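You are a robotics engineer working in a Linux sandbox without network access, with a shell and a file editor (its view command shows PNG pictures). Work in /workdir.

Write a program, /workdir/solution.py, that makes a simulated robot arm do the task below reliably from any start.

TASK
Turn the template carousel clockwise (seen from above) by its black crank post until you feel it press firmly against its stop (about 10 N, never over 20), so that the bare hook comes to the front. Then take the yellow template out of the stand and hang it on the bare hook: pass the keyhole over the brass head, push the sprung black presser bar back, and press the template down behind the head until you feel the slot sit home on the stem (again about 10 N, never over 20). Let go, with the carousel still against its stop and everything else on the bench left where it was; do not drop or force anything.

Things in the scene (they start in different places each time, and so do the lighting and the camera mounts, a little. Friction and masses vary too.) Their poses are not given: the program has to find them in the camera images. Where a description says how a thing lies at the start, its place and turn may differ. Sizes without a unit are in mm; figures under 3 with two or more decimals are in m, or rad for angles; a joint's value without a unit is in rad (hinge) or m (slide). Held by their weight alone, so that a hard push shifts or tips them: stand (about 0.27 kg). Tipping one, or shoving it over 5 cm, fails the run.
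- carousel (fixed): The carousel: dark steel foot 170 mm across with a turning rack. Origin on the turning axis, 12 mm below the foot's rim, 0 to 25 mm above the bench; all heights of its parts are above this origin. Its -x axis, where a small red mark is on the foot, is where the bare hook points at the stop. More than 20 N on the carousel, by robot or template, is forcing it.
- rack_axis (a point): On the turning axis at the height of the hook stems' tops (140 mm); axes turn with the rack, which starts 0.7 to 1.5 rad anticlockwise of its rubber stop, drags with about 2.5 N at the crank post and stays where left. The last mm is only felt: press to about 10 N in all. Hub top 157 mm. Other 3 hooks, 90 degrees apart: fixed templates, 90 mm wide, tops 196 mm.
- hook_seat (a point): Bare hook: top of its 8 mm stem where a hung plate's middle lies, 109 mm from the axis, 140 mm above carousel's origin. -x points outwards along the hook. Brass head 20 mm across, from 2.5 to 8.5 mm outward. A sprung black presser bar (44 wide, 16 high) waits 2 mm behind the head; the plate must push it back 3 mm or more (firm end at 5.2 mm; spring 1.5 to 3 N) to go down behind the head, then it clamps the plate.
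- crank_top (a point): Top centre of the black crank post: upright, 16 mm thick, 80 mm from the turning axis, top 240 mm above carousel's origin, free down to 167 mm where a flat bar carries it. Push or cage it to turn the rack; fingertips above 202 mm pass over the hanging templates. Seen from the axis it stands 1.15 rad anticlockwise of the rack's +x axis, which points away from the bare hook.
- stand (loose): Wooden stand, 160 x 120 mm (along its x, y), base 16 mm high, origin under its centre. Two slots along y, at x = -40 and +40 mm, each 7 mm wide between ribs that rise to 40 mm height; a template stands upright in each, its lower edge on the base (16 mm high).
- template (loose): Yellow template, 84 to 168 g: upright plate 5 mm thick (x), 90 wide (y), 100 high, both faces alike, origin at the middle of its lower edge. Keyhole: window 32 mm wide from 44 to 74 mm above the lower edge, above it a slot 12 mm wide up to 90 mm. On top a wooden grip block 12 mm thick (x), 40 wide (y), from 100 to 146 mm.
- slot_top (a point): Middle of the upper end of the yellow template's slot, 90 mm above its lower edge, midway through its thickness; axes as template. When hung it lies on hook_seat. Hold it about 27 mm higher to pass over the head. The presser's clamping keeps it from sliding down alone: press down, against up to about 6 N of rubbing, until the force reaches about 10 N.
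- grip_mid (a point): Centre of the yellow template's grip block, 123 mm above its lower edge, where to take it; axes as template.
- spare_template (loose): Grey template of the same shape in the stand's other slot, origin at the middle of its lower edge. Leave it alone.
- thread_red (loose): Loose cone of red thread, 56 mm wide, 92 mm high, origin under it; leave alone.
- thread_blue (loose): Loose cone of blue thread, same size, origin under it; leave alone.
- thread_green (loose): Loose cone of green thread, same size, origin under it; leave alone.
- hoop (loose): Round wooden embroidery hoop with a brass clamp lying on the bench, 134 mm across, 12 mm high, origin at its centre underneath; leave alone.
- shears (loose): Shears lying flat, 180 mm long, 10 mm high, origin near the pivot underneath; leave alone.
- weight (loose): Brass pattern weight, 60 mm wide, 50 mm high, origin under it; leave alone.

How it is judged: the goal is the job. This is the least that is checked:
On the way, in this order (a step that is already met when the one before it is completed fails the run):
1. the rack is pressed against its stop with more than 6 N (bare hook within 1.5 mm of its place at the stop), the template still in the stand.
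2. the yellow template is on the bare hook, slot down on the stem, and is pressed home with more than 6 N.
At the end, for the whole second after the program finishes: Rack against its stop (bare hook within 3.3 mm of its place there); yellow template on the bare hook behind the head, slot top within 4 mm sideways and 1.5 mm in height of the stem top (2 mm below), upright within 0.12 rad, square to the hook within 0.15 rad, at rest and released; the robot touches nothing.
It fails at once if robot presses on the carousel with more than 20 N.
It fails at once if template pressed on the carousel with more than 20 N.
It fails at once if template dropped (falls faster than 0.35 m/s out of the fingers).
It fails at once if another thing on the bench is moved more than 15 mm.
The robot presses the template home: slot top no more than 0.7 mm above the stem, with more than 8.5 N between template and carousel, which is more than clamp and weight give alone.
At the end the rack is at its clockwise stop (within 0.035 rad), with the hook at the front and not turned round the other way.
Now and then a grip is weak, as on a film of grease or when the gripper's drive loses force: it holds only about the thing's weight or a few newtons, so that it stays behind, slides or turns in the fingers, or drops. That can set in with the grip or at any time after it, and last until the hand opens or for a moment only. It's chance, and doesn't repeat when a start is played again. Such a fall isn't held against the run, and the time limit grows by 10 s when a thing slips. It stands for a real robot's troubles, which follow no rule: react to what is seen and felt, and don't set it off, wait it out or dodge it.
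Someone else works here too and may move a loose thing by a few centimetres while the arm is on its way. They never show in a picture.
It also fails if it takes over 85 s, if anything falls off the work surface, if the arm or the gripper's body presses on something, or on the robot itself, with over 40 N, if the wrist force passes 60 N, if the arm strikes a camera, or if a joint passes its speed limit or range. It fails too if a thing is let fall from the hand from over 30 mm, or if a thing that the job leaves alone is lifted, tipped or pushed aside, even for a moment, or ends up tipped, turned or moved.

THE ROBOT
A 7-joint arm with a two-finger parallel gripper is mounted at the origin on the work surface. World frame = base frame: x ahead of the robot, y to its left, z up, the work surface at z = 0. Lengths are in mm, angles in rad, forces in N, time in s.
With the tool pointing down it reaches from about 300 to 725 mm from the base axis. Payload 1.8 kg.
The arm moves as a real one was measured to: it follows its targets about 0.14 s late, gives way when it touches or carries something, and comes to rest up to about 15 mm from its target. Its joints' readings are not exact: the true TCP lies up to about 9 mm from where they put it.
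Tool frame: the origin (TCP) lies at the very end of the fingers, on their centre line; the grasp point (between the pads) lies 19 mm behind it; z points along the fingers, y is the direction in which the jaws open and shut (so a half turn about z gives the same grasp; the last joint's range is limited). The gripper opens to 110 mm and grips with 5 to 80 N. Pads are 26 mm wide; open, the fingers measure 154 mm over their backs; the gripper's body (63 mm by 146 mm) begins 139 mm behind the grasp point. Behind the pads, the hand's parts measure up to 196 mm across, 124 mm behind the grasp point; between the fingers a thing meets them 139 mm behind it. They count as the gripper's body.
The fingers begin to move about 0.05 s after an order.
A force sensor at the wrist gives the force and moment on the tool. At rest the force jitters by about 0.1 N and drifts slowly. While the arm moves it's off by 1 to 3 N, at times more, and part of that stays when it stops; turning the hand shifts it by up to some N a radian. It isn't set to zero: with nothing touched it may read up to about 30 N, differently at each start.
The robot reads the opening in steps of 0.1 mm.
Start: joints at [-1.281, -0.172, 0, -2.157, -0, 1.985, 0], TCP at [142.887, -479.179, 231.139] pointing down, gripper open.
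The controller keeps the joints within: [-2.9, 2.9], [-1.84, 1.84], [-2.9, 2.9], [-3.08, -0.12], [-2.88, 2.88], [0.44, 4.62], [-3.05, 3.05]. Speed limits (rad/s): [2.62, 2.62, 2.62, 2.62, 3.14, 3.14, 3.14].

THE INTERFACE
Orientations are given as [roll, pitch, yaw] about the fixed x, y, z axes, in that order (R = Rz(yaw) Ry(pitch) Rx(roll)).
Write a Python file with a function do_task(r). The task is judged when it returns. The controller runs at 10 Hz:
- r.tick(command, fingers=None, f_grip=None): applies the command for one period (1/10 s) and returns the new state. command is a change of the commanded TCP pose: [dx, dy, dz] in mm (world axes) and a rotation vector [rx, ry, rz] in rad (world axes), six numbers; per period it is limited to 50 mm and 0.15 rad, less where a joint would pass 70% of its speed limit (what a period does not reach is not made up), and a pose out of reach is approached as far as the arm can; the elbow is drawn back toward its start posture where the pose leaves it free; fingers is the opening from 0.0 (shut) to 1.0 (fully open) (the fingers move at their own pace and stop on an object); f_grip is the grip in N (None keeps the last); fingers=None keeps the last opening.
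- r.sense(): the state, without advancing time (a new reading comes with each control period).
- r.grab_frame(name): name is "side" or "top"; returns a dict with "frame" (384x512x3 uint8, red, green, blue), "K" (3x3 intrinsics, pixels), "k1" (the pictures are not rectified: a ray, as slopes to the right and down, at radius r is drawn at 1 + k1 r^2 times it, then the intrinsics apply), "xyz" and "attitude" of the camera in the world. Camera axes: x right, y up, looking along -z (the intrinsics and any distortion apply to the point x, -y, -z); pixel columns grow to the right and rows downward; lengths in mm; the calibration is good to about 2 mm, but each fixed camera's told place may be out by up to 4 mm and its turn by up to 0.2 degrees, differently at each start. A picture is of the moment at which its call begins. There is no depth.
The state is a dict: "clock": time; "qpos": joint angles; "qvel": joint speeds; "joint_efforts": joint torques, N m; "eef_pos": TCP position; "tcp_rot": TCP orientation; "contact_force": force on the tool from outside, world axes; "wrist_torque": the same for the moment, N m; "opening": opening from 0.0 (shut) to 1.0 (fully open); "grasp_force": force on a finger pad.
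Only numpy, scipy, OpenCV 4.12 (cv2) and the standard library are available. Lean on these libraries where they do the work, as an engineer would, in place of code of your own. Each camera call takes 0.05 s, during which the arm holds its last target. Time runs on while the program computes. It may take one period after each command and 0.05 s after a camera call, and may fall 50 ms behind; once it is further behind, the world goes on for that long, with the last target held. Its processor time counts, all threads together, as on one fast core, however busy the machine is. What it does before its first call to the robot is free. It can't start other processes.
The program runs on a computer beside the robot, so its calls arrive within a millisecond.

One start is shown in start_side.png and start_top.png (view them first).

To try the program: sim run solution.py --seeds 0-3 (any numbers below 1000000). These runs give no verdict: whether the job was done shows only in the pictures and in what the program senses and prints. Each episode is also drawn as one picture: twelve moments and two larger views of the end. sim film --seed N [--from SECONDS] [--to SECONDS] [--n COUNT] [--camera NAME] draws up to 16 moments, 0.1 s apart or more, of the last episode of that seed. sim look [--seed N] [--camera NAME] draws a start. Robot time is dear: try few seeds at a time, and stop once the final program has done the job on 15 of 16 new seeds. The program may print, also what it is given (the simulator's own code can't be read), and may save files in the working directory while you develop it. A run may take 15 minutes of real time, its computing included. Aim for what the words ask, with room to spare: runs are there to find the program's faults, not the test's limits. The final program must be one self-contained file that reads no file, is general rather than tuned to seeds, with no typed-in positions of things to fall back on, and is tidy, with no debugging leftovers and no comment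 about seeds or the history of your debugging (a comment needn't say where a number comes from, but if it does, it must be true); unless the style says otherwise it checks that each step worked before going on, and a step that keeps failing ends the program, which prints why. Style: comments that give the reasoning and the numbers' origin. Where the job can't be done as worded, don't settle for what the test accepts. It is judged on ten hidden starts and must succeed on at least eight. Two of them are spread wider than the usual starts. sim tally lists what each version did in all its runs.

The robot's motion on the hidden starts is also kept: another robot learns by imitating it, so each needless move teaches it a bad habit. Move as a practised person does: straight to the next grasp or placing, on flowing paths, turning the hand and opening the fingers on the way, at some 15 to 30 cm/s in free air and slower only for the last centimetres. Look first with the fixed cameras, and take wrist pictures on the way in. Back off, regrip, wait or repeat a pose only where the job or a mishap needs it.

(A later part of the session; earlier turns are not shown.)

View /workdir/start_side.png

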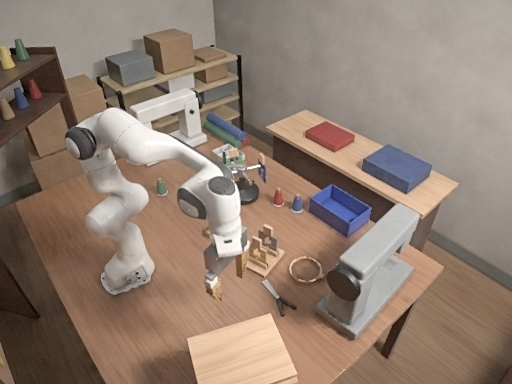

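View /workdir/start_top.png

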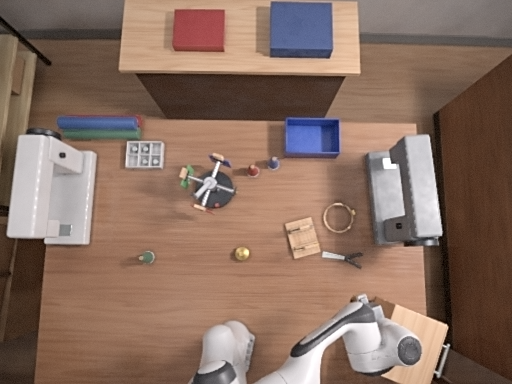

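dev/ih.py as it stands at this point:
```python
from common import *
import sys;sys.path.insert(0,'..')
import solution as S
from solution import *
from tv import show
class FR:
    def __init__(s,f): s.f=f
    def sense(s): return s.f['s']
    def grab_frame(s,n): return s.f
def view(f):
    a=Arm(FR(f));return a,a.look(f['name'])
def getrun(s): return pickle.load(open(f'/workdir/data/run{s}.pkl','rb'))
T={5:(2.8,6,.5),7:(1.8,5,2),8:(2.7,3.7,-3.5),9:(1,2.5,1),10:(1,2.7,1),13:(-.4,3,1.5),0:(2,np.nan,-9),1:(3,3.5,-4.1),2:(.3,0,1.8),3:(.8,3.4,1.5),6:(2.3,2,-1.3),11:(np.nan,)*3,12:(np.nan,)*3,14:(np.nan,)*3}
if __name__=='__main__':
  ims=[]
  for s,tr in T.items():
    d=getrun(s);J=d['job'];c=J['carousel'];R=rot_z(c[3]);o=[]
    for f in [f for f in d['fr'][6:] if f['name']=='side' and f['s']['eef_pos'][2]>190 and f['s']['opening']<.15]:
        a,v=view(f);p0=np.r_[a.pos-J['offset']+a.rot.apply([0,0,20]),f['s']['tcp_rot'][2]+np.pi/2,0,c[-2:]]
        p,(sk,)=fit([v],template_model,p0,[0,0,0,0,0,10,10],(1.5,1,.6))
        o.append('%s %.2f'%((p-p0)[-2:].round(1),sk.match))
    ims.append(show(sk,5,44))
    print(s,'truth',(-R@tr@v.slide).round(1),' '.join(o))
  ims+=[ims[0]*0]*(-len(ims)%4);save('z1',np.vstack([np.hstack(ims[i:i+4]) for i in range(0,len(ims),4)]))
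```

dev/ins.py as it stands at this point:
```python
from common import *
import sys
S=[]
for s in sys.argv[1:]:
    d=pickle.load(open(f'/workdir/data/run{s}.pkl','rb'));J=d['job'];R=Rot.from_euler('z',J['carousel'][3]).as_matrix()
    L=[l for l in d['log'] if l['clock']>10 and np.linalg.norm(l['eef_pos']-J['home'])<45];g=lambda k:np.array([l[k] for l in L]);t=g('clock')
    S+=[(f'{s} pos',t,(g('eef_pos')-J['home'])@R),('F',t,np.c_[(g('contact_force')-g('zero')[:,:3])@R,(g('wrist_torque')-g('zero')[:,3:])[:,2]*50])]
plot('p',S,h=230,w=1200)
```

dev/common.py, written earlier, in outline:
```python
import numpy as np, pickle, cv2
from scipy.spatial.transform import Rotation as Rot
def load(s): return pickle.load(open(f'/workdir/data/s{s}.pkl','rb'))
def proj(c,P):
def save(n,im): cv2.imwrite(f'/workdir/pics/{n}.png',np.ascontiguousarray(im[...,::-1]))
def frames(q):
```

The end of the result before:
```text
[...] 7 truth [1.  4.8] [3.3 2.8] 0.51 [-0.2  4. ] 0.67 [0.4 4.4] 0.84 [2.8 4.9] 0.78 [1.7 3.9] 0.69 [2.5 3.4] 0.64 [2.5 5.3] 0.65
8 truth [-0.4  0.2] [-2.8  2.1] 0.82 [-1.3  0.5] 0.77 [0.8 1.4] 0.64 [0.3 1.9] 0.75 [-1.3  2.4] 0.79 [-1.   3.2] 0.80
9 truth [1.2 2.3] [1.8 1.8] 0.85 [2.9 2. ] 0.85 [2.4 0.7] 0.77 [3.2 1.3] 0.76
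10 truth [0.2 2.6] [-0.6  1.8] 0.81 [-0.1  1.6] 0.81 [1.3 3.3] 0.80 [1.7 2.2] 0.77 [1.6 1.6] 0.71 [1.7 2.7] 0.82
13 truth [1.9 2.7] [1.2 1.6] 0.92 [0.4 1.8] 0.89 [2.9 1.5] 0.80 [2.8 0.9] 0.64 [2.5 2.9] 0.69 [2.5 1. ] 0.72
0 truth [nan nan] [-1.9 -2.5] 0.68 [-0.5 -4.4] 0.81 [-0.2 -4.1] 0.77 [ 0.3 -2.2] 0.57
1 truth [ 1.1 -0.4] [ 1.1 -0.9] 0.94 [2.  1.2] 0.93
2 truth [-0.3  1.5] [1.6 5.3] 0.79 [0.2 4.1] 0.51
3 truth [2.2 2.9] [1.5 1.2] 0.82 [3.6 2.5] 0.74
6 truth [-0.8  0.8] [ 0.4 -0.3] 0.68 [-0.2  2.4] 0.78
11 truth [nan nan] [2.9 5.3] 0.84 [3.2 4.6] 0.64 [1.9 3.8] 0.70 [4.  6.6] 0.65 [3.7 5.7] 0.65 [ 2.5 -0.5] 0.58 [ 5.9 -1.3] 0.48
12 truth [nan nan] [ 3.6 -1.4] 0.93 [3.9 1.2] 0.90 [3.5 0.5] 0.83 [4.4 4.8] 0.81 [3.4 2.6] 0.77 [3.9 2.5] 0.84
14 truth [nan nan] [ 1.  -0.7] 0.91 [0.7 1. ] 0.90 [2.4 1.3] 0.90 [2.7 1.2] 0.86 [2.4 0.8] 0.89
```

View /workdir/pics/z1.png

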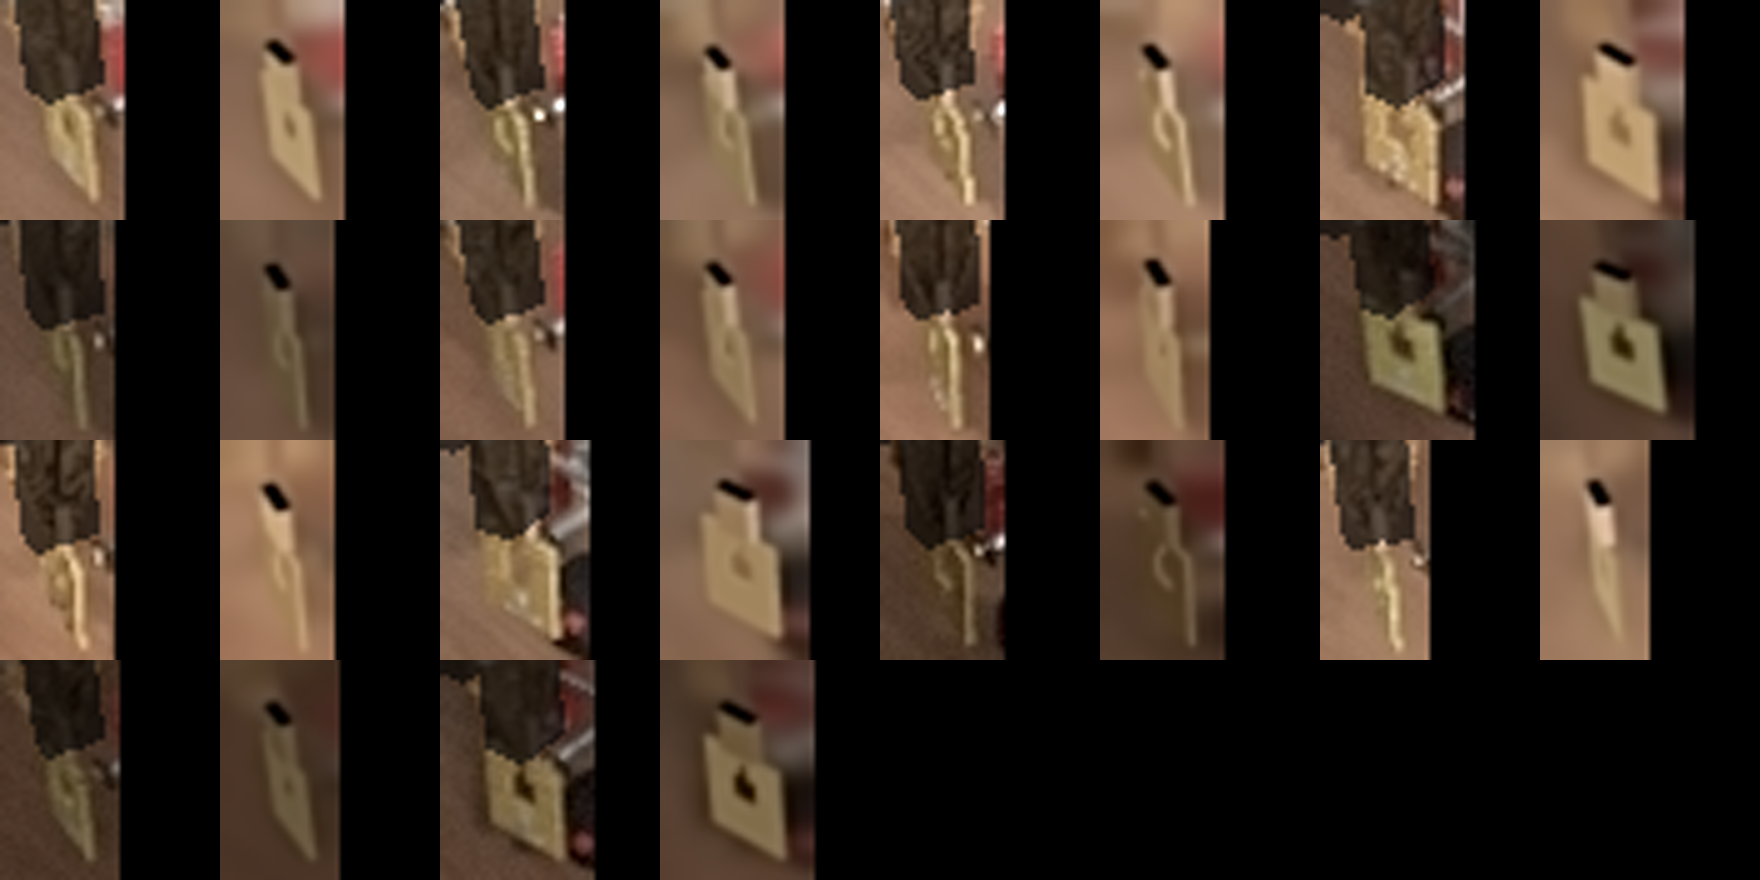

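```bash
cd /workdir/dev; cat > z0.py <<'E'
from ih import *
Z={0:.3,1:3.7,2:18.7,3:16.7,4:.3,5:9.1,6:9.1,7:16.7,8:5.8,9:15,10:18,13:17.8,11:np.nan,12:np.nan,14:np.nan}
O=[]
for s,z in Z.items():
    d=getrun(s);J=d['job'];V=[view(f)[1] for f in d['fr'][:4]];c=J['carousel'].copy();st=J['stand'].copy();st[3:5]=0
    c0=c.copy();c0[3]=spot_carousel(V[0])[3];c0,_=fit(V[:1],carousel_model,c0,[9,9,0,.2,0,0,0])
    A,_=fit(V[:2],carousel_model,c0,[30,30,50,.2,0,30,30],(1,.6,.6,.6))
    c1=A.copy();c1[3]=c[3];A2,_=fit(V[2:],carousel_model,c1,[30,30,50,.2,0,30,30],(1,.6,.6,.6))
    s1,_=fit(V[2:],stand_model,st,[9,9,.2,0,0,20,20],(1,.6,.6))
    s0,_=fit(V[:2],stand_model,st,[9,9,.2,0,0,20,20],(1,.6,.6))
    def tied(c,V,sl):
        b=c.copy();b[-1]=sl[-1];return fit(V,carousel_model,b,[30,30,50,.2,0,30,0],(1,.6,.6))[0]
    B=tied(A,V[:2],s0);B2=tied(A2,V[2:],s1)
    o=np.array([A[2],A2[2],B[2],B2[2]])-z;O.append(o)
    print(s,z,o,A[-2:],A2[-2:],s0[-2:],s1[-2:],A[:2]-A2[:2],'rack',(A2[3]-c[3]).round(3),s1[:3]-s0[:3])
print(np.nanmean(O,0),np.nanstd(O,0))
E
OMP_NUM_THREADS=1 python3 z0.py; python3 ins.py 5 10 13
```

View /workdir/pics/p.png

```text
0 0.3 [5.61 2.53 3.07 3.94] [-3.63  7.03] [-4.38  4.18] [-3.76  5.18] [-3.55  5.17] [-0.27  0.73] rack 0.007 [-0.14  0.19  0.  ]
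1 3.7 [2.67 2.05 1.46 1.3 ] [8.75 6.78] [10.13  6.4 ] [10.54  5.84] [10.54  5.82] [1.22 0.29] rack 0.007 [-0.02  0.01 -0.  ]
2 18.7 [2.43 2.03 4.2  4.71] [-4.28 -3.67] [-5.24 -4.52] [-4.47 -2.17] [-4.33 -2.29] [0.3  0.99] rack 0.008 [-0.18 -0.01  0.  ]
3 16.7 [ 0.5  -0.67  0.54 -0.81] [-0.62  2.41] [-1.33  2.77] [-1.51  2.47] [-1.45  2.49] [-0.65 -0.46] rack -0.001 [-0.07  0.01 -0.  ]
4 0.3 [5.54 6.38 5.94 6.91] [-3.77 -0.6 ] [-4.67 -0.72] [-2.09 -0.33] [-2.02 -0.32] [0.47 1.35] rack 0.006 [-0.04  0.04 -0.  ]
5 9.1 [4.08 4.15 7.5  6.02] [-1.94 -3.33] [-2.44 -2.71] [-1.  -0.6] [-0.85 -1.04] [-0.82 -0.74] rack -0.006 [-0.42 -0.22  0.  ]
6 9.1 [0.79 0.79 3.03 3.4 ] [ 1.23 -4.2 ] [ 0.57 -4.55] [-0.36 -2.59] [-0.36 -2.57] [0.01 0.53] rack 0.002 [-0.12  0.02  0.  ]
7 16.7 [2.96 3.04 4.57 6.65] [-5.11 -0.88] [-5.67 -2.29] [-3.37  0.47] [-3.53  0.46] [0.46 1.02] rack 0.007 [ 0.07 -0.05  0.  ]
8 5.8 [3.73 3.78 7.79 6.78] [-0.01  5.59] [-0.11  5.5 ] [1.45 8.41] [1.52 7.73] [0.29 0.7 ] rack 0.005 [-0.01  0.12 -0.  ]
9 15 [1.56 1.3  0.89 0.27] [-13.     2.74] [-12.55   3.16] [-11.64   2.26] [-11.75   2.32] [-0.12 -1.06] rack 0.003 [-0.01 -0.37  0.  ]
10 18 [4.13 2.77 4.11 4.75] [-6.75 -3.07] [-7.49 -4.94] [-4.64 -3.34] [-4.86 -3.47] [0.52 1.66] rack 0.014 [ 0.18 -0.11 -0.  ]
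13 17.8 [3.42 4.42 4.42 5.3 ] [-5.24  4.04] [-6.11  3.84] [-4.28  5.  ] [-4.51  4.62] [-0.06  1.01] rack 0.004 [-0.16 -0.37  0.  ]
11 nan [nan nan nan nan] [ 2.07 -4.16] [ 1.04 -5.92] [ 3.07 -2.52] [ 3.18 -2.36] [0.24 0.99] rack 0.007 [0.04 0.1  0.  ]
12 nan [nan nan nan nan] [-9.11  1.97] [-9.8   2.65] [-5.57  2.59] [-5.17  2.03] [-0.81 -0.53] rack -0.009 [-0.69 -0.26  0.  ]
14 nan [nan nan nan nan] [1.24 2.78] [1.87 3.4 ] [3.29 3.91] [3.1  3.78] [ 0.1  -0.82] rack 0.001 [ 0.05 -0.22 -0.  ]
[3.12 2.71 3.96 4.1 ] [1.58 1.77 2.25 2.49]
```

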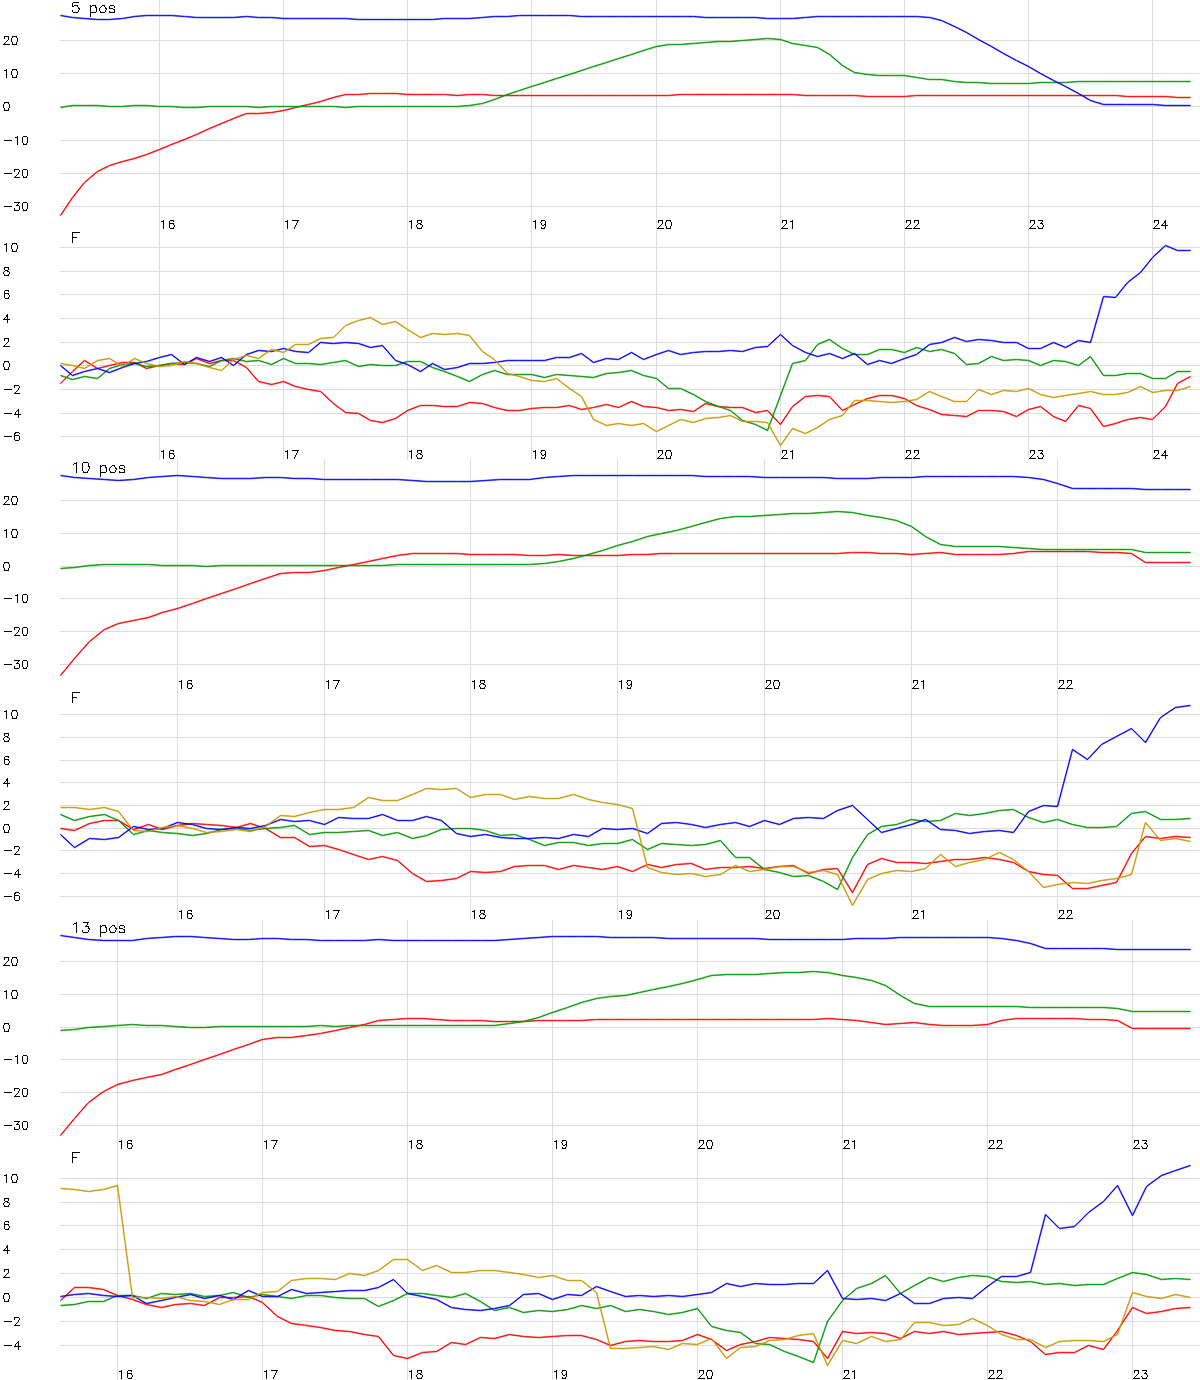

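```bash
cd /workdir/dev; cat > ch.py <<'E'
from ih import *
T={5:(2.8,6,.5),7:(1.8,5.5,2),8:(2.7,4,-3.5),9:(1,2.5,1),10:(1,2.7,1.3),13:(-.4,3.7,1.5),0:(2,np.nan,-9.3),1:(3,3.5,-4.1),2:(.3,np.nan,1.8),3:(.8,3.4,1.5),6:(2.3,np.nan,-1.3),11:(np.nan,)*3,12:(np.nan,)*3}
O=[];O2=[]
for s,tr in T.items():
    d=getrun(s);J=d['job'];V=[view(f)[1] for f in d['fr'][:4]];c=J['carousel'].copy();st=J['stand'].copy();st[3:5]=0
    truth=J['home']+rot_z(c[3])@np.nan_to_num(tr)
    c0=c.copy();c0[3]=spot_carousel(V[0])[3];c0,_=fit(V[:1],carousel_model,c0,[9,9,0,.2,0,0,0])
    A,_=fit(V[:2],carousel_model,c0,[30,30,50,.2,0,30,30],(1,.6,.6))
    A[3]=c[3];A,_=fit(V[2:],carousel_model,A,[.5,.5,1.5,.2,0,.7,.7],(1,.6))
    st,_=fit(V[2:],stand_model,st,[9,9,.2,0,0,20,20],(1,.6,.6))
    R=rot_z(A[3]);off=(J['felt_post']-A[:3]-80*unit(A[3]+1.15))*[1,1,0]
    g=next(l for l in d['log'] if l['grasp_force']>25);rad=lambda p:p*[1,1,0]/np.hypot(*p[:2])
    slot=np.r_[st[:2],106]+40*unit(st[2]);hook=A[:3]-109*R[:,0]+140*UP
    RAD=float(sys.argv[1])
    h=g['eef_pos']-(slot+off+RAD*rad(slot));hold=np.array([0,h@unit(g['tcp_rot'][2]+np.pi),h[2]])
    home=hook+off+RAD*rad(hook)+R@hold;e=(truth-home)@R;M=[]
    for f in [f for f in d['fr'][6:] if f['name']=='side' and f['s']['eef_pos'][2]>190 and f['s']['opening']<.15][-3:]:
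        a,v=view(f);yaw=f['s']['tcp_rot'][2]+np.pi/2
        p0=np.r_[a.pos-off-RAD*rad(a.pos)-rot_z(yaw)@hold,yaw,0,A[-2:]]
        p,(sk,)=fit([v],template_model,p0,[0,0,0,0,0,10,10],(1.5,1,.6));M.append((p-p0)[-2:])
    m=np.mean(M,0);H=v.slide.T@R;Pp=np.diag([1.2,2.2,2.])**2;e0=np.array([0,0,-2.9])
    est=e0+Pp@H.T@np.linalg.solve(H@Pp@H.T+np.eye(2)*1.,-m-H@e0)
    e=e+0*np.array(tr);O.append(e);O2.append(np.r_[e-est,-m-H@e])
    print(s,'hold',hold,'need',e,'seen',-m,'true',H@e,'est',est,'left',e-est)
print(np.nanmean(O,0),np.nanstd(O,0),np.nanmean(O2,0),np.nanstd(O2,0))
E
OMP_NUM_THREADS=1 python3 ch.py 3
```

```text
5 hold [ 0.    1.82 21.06] need [ 0.13  2.81 -1.04] seen [-4.11  0.46] true [-1.44 -0.67] est [-1.31  3.44 -2.39] left [ 1.44 -0.63  1.35]
7 hold [ 0.    0.91 21.4 ] need [-0.88  3.28 -3.17] seen [-3.15  0.11] true [-2.34  0.97] est [-1.    2.85 -2.03] left [ 0.11  0.42 -1.14]
8 hold [ 0.   -0.91 21.08] need [-0.13  3.86 -3.31] seen [-1.91 -1.21] true [-2.1   0.49] est [-0.19  2.61 -1.  ] left [ 0.07  1.25 -2.31]
9 hold [ 0.    2.37 21.15] need [-2.07  0.36 -2.16] seen [-4.17  2.64] true [-1.68  2.48] est [-1.2   3.05 -3.98] left [-0.87 -2.69  1.81]
10 hold [ 0.    2.14 21.87] need [-1.9  -0.34 -2.81] seen [-2.79  1.6 ] true [-1.61  2.86] est [-1.16  1.82 -3.04] left [-0.73 -2.16  0.23]
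13 hold [ 0.    3.28 21.52] need [-2.91 -1.26 -3.58] seen [-2.63  3.73] true [-1.85  4.4 ] est [-1.35  1.07 -4.38] left [-1.56 -2.32  0.8 ]
0 hold [ 0.    1.93 21.23] need [-0.93   nan -6.63] seen [-1.34  4.14] true [nan nan] est [-0.9  -0.23 -4.31] left [-0.03   nan -2.32]
1 hold [ 0.    3.82 20.79] need [-0.19 -0.12 -1.67] seen [-0.6   1.74] true [0.03 1.43] est [-0.03  0.62 -2.62] left [-0.16 -0.74  0.96]
2 hold [ 0.   -0.27 21.52] need [-2.65   nan -2.47] seen [-3.28 -0.75] true [nan nan] est [-1.04  3.18 -1.62] left [-1.62   nan -0.85]
3 hold [ 0.    3.7  21.28] need [-2.18 -0.43 -0.41] seen [-1.9   2.08] true [-1.02  1.55] est [-0.42  1.51 -3.1 ] left [-1.76 -1.93  2.69]
6 hold [ 0.   -2.11 21.2 ] need [-0.65   nan -0.95] seen [-2.53 -1.65] true [nan nan] est [-0.28  3.16 -0.8 ] left [-0.37   nan -0.15]
11 hold [ 0.    1.2  21.73] need [nan nan nan] seen [-2.7   0.22] true [nan nan] est [-1.08  2.3  -2.09] left [nan nan nan]
12 hold [ 0.    2.49 21.02] need [nan nan nan] seen [-4.79 -1.91] true [nan nan] est [-1.35  4.69 -1.  ] left [nan nan nan]
[-1.3   1.02 -2.56] [1.02 1.84 1.63] [-0.5  -1.1   0.1  -1.16 -0.29] [0.9  1.32 1.56 0.9  0.91]
```

```bash
cd /workdir/dev; sed -i 's/\[9,9,.2,0,0,20,20\]/[9,9,.2,6,6,20,20]/; s/+40\*unit(st\[2\]);/+40*unit(st[2])+st[3]*unit(st[2]+np.pi\/2);/; s/np.diag(\[1.2,2.2,2.\])/np.diag([1.2,1.6,2.])/; s/e0=np.array(\[0,0,-2.9\])/e0=np.array(eval(sys.argv[2]));m=m-[1.1,.2]/' ch.py; export OMP_NUM_THREADS=1; python3 ch.py 0 1.6,4.3,-2.6 & python3 ch.py 3 " -1.3,1.8,-2.6" >/tmp/a & python3 ch.py 5 " -3.2,0,-2.6" | tail -1 >/tmp/b; wait; cat /tmp/a /tmp/b
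```

```text
5 hold [ 0.   -2.35 21.06] need [ 2.82  8.31 -1.04] seen [-3.42 -2.96] true [-2.28 -4.45] est [ 0.88  6.03 -1.13] left [1.94 2.28 0.09]
7 hold [ 0.   -0.43 21.4 ] need [ 1.68  6.17 -3.17] seen [-1.13 -1.75] true [-1.58 -1.45] est [ 1.54  4.73 -1.97] left [ 0.14  1.44 -1.19]
8 hold [ 0.   -1.81 21.08] need [ 2.54  6.13 -3.31] seen [ 0.46 -3.17] true [-1.   -1.63] est [ 2.55  4.38 -0.83] left [-0.01  1.75 -2.49]
9 hold [ 0.    1.42 21.15] need [ 0.93  1.22 -2.16] seen [-1.66  1.34] true [-0.34  0.7 ] est [ 1.42  3.55 -4.  ] left [-0.49 -2.33  1.83]
10 hold [ 0.   -1.43 21.87] need [ 0.76  4.62 -2.81] seen [-0.98 -1.41] true [-1.39 -0.75] est [ 1.41  4.64 -2.32] left [-0.65 -0.02 -0.49]
13 hold [ 0.   -0.62 21.52] need [-0.35  4.21 -3.58] seen [-1.49  0.86] true [-2.49  0.63] est [ 1.08  4.1  -3.87] left [-1.43  0.11  0.29]
0 hold [ 0.   -0.09 21.23] need [ 1.9    nan -6.63] seen [1.11 2.27] true [nan nan] est [ 1.94  2.85 -4.74] left [-0.05   nan -1.89]
1 hold [ 0.   -0.3  20.79] need [ 2.81  4.19 -1.67] seen [-0.52 -0.98] true [-1.86 -1.65] est [ 2.31  3.06 -1.98] left [0.49 1.13 0.31]
2 hold [ 0.   -0.05 21.52] need [ 0.14   nan -2.47] seen [ 0.1  -1.78] true [nan nan] est [ 1.99  4.34 -1.95] left [-1.85   nan -0.52]
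3 hold [ 0.   -1.61 21.28] need [ 0.82  4.98 -0.41] seen [-2.46 -0.9 ] true [-3.4  -2.05] est [ 1.67  4.42 -2.28] left [-0.85  0.56  1.87]
6 hold [ 0.   -1.34 21.2 ] need [ 2.23   nan -0.95] seen [ 0.48 -1.66] true [nan nan] est [ 2.44  3.76 -1.79] left [-0.21   nan  0.84]
11 hold [ 0.   -0.25 21.73] need [nan nan nan] seen [-2.38  0.32] true [nan nan] est [ 0.25  4.64 -3.64] left [nan nan nan]
12 hold [ 0.    0.38 21.02] need [nan nan nan] seen [-3.07 -4.3 ] true [nan nan] est [ 0.99  6.32 -0.25] left [nan nan nan]
[ 1.48  4.98 -2.56] [1.04 1.91 1.63] [-0.27  0.61 -0.12  0.39  0.21] [0.96 1.34 1.32 1.   0.93]
5 hold [ 0.   -1.68 21.06] need [ 0.13  6.3  -1.04] seen [-4.6 -1. ] true [-3.39 -2.45] est [-2.04  3.71 -0.87] left [ 2.17  2.59 -0.17]
7 hold [ 0.    2.28 21.4 ] need [-0.88  1.91 -3.17] seen [-1.5   1.02] true [-1.65  1.71] est [-1.01  1.73 -2.24] left [ 0.12  0.19 -0.92]
8 hold [ 0.   -1.23 21.08] need [-0.13  4.18 -3.31] seen [-0.95 -1.02] true [-2.27  0.31] est [-0.43  2.03 -0.72] left [ 0.3   2.15 -2.59]
9 hold [ 0.    2.22 21.15] need [-2.07  0.51 -2.16] seen [-3.14  2.81] true [-1.79  2.41] est [-1.78  2.12 -3.42] left [-0.29 -1.61  1.26]
10 hold [ 0.   -0.1  21.87] need [-1.9   1.89 -2.81] seen [-2.44  0.66] true [-2.59  1.55] est [-1.44  2.17 -2.19] left [-0.46 -0.28 -0.62]
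13 hold [ 0.    1.7  21.52] need [-2.91  0.33 -3.58] seen [-2.18  2.98] true [-2.67  3.55] est [-1.57  1.43 -3.7 ] left [-1.34 -1.1   0.13]
0 hold [ 0.    0.65 21.23] need [-0.93   nan -6.63] seen [-0.61  4.15] true [nan nan] est [-0.92  0.43 -4.56] left [-0.01   nan -2.07]
1 hold [ 0.    1.18 20.79] need [-0.19  2.53 -1.67] seen [-1.37  0.88] true [-2.16  0.52] est [-0.83  1.48 -1.64] left [ 0.64  1.05 -0.03]
2 hold [ 0.    0.07 21.52] need [-2.65   nan -2.47] seen [-2.07 -0.32] true [nan nan] est [-1.14  2.36 -1.44] left [-1.51   nan -1.03]
3 hold [ 0.    0.49 21.28] need [-2.18  2.78 -0.41] seen [-3.1   1.08] true [-3.54  0.28] est [-1.4   2.5  -2.03] left [-0.79  0.28  1.62]
6 hold [ 0.    0.33 21.2 ] need [-0.65   nan -0.95] seen [-0.07 -0.14] true [nan nan] est [-0.15  1.26 -1.17] left [-0.5    nan  0.22]
11 hold [ 0.    2.56 21.73] need [nan nan nan] seen [-1.36  1.57] true [nan nan] est [-1.07  1.52 -2.81] left [nan nan nan]
12 hold [ 0.    2.93 21.02] need [nan nan nan] seen [-3.48 -1.4 ] true [nan nan] est [-1.59  3.28 -0.62] left [nan nan nan]
[-1.3   2.55 -2.56] [1.02 1.83 1.63] [-0.15  0.41 -0.38  0.1  -0.06] [0.96 1.37 1.21 0.87 0.89]
[-3.16  0.94 -2.56] [1.03 2.11 1.63] [ 0.03  0.26 -0.63 -0.21 -0.3 ] [0.95 1.53 1.29 0.83 1.  ]
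```

```bash
cd /workdir/dev; python3 - <<'E'
from common import *
S=[]
for s,a,b in ((4,11,15),(14,10,27),(13,11,15)):
    L=[l for l in pickle.load(open(f'../data/run{s}.pkl','rb'))['log'] if a<l['clock']<b];g=lambda k:np.array([l[k] for l in L]);t=g('clock')
    S+=[(f'{s} gap/grasp/z',t,np.c_[g('opening')*110,g('grasp_force'),(g('eef_pos')[:,2]-120)/4]),('F',t,g('contact_force')-g('zero')[:,:3]),('M',t,g('wrist_torque')-g('zero')[:,3:])]
plot('p',S,h=170)
E
sim film --seed 14 --from 15 --to 27 --n 8
```

View /workdir/pics/p.png

```text
picture: /workdir/dev/pics/part_0_14.png
```

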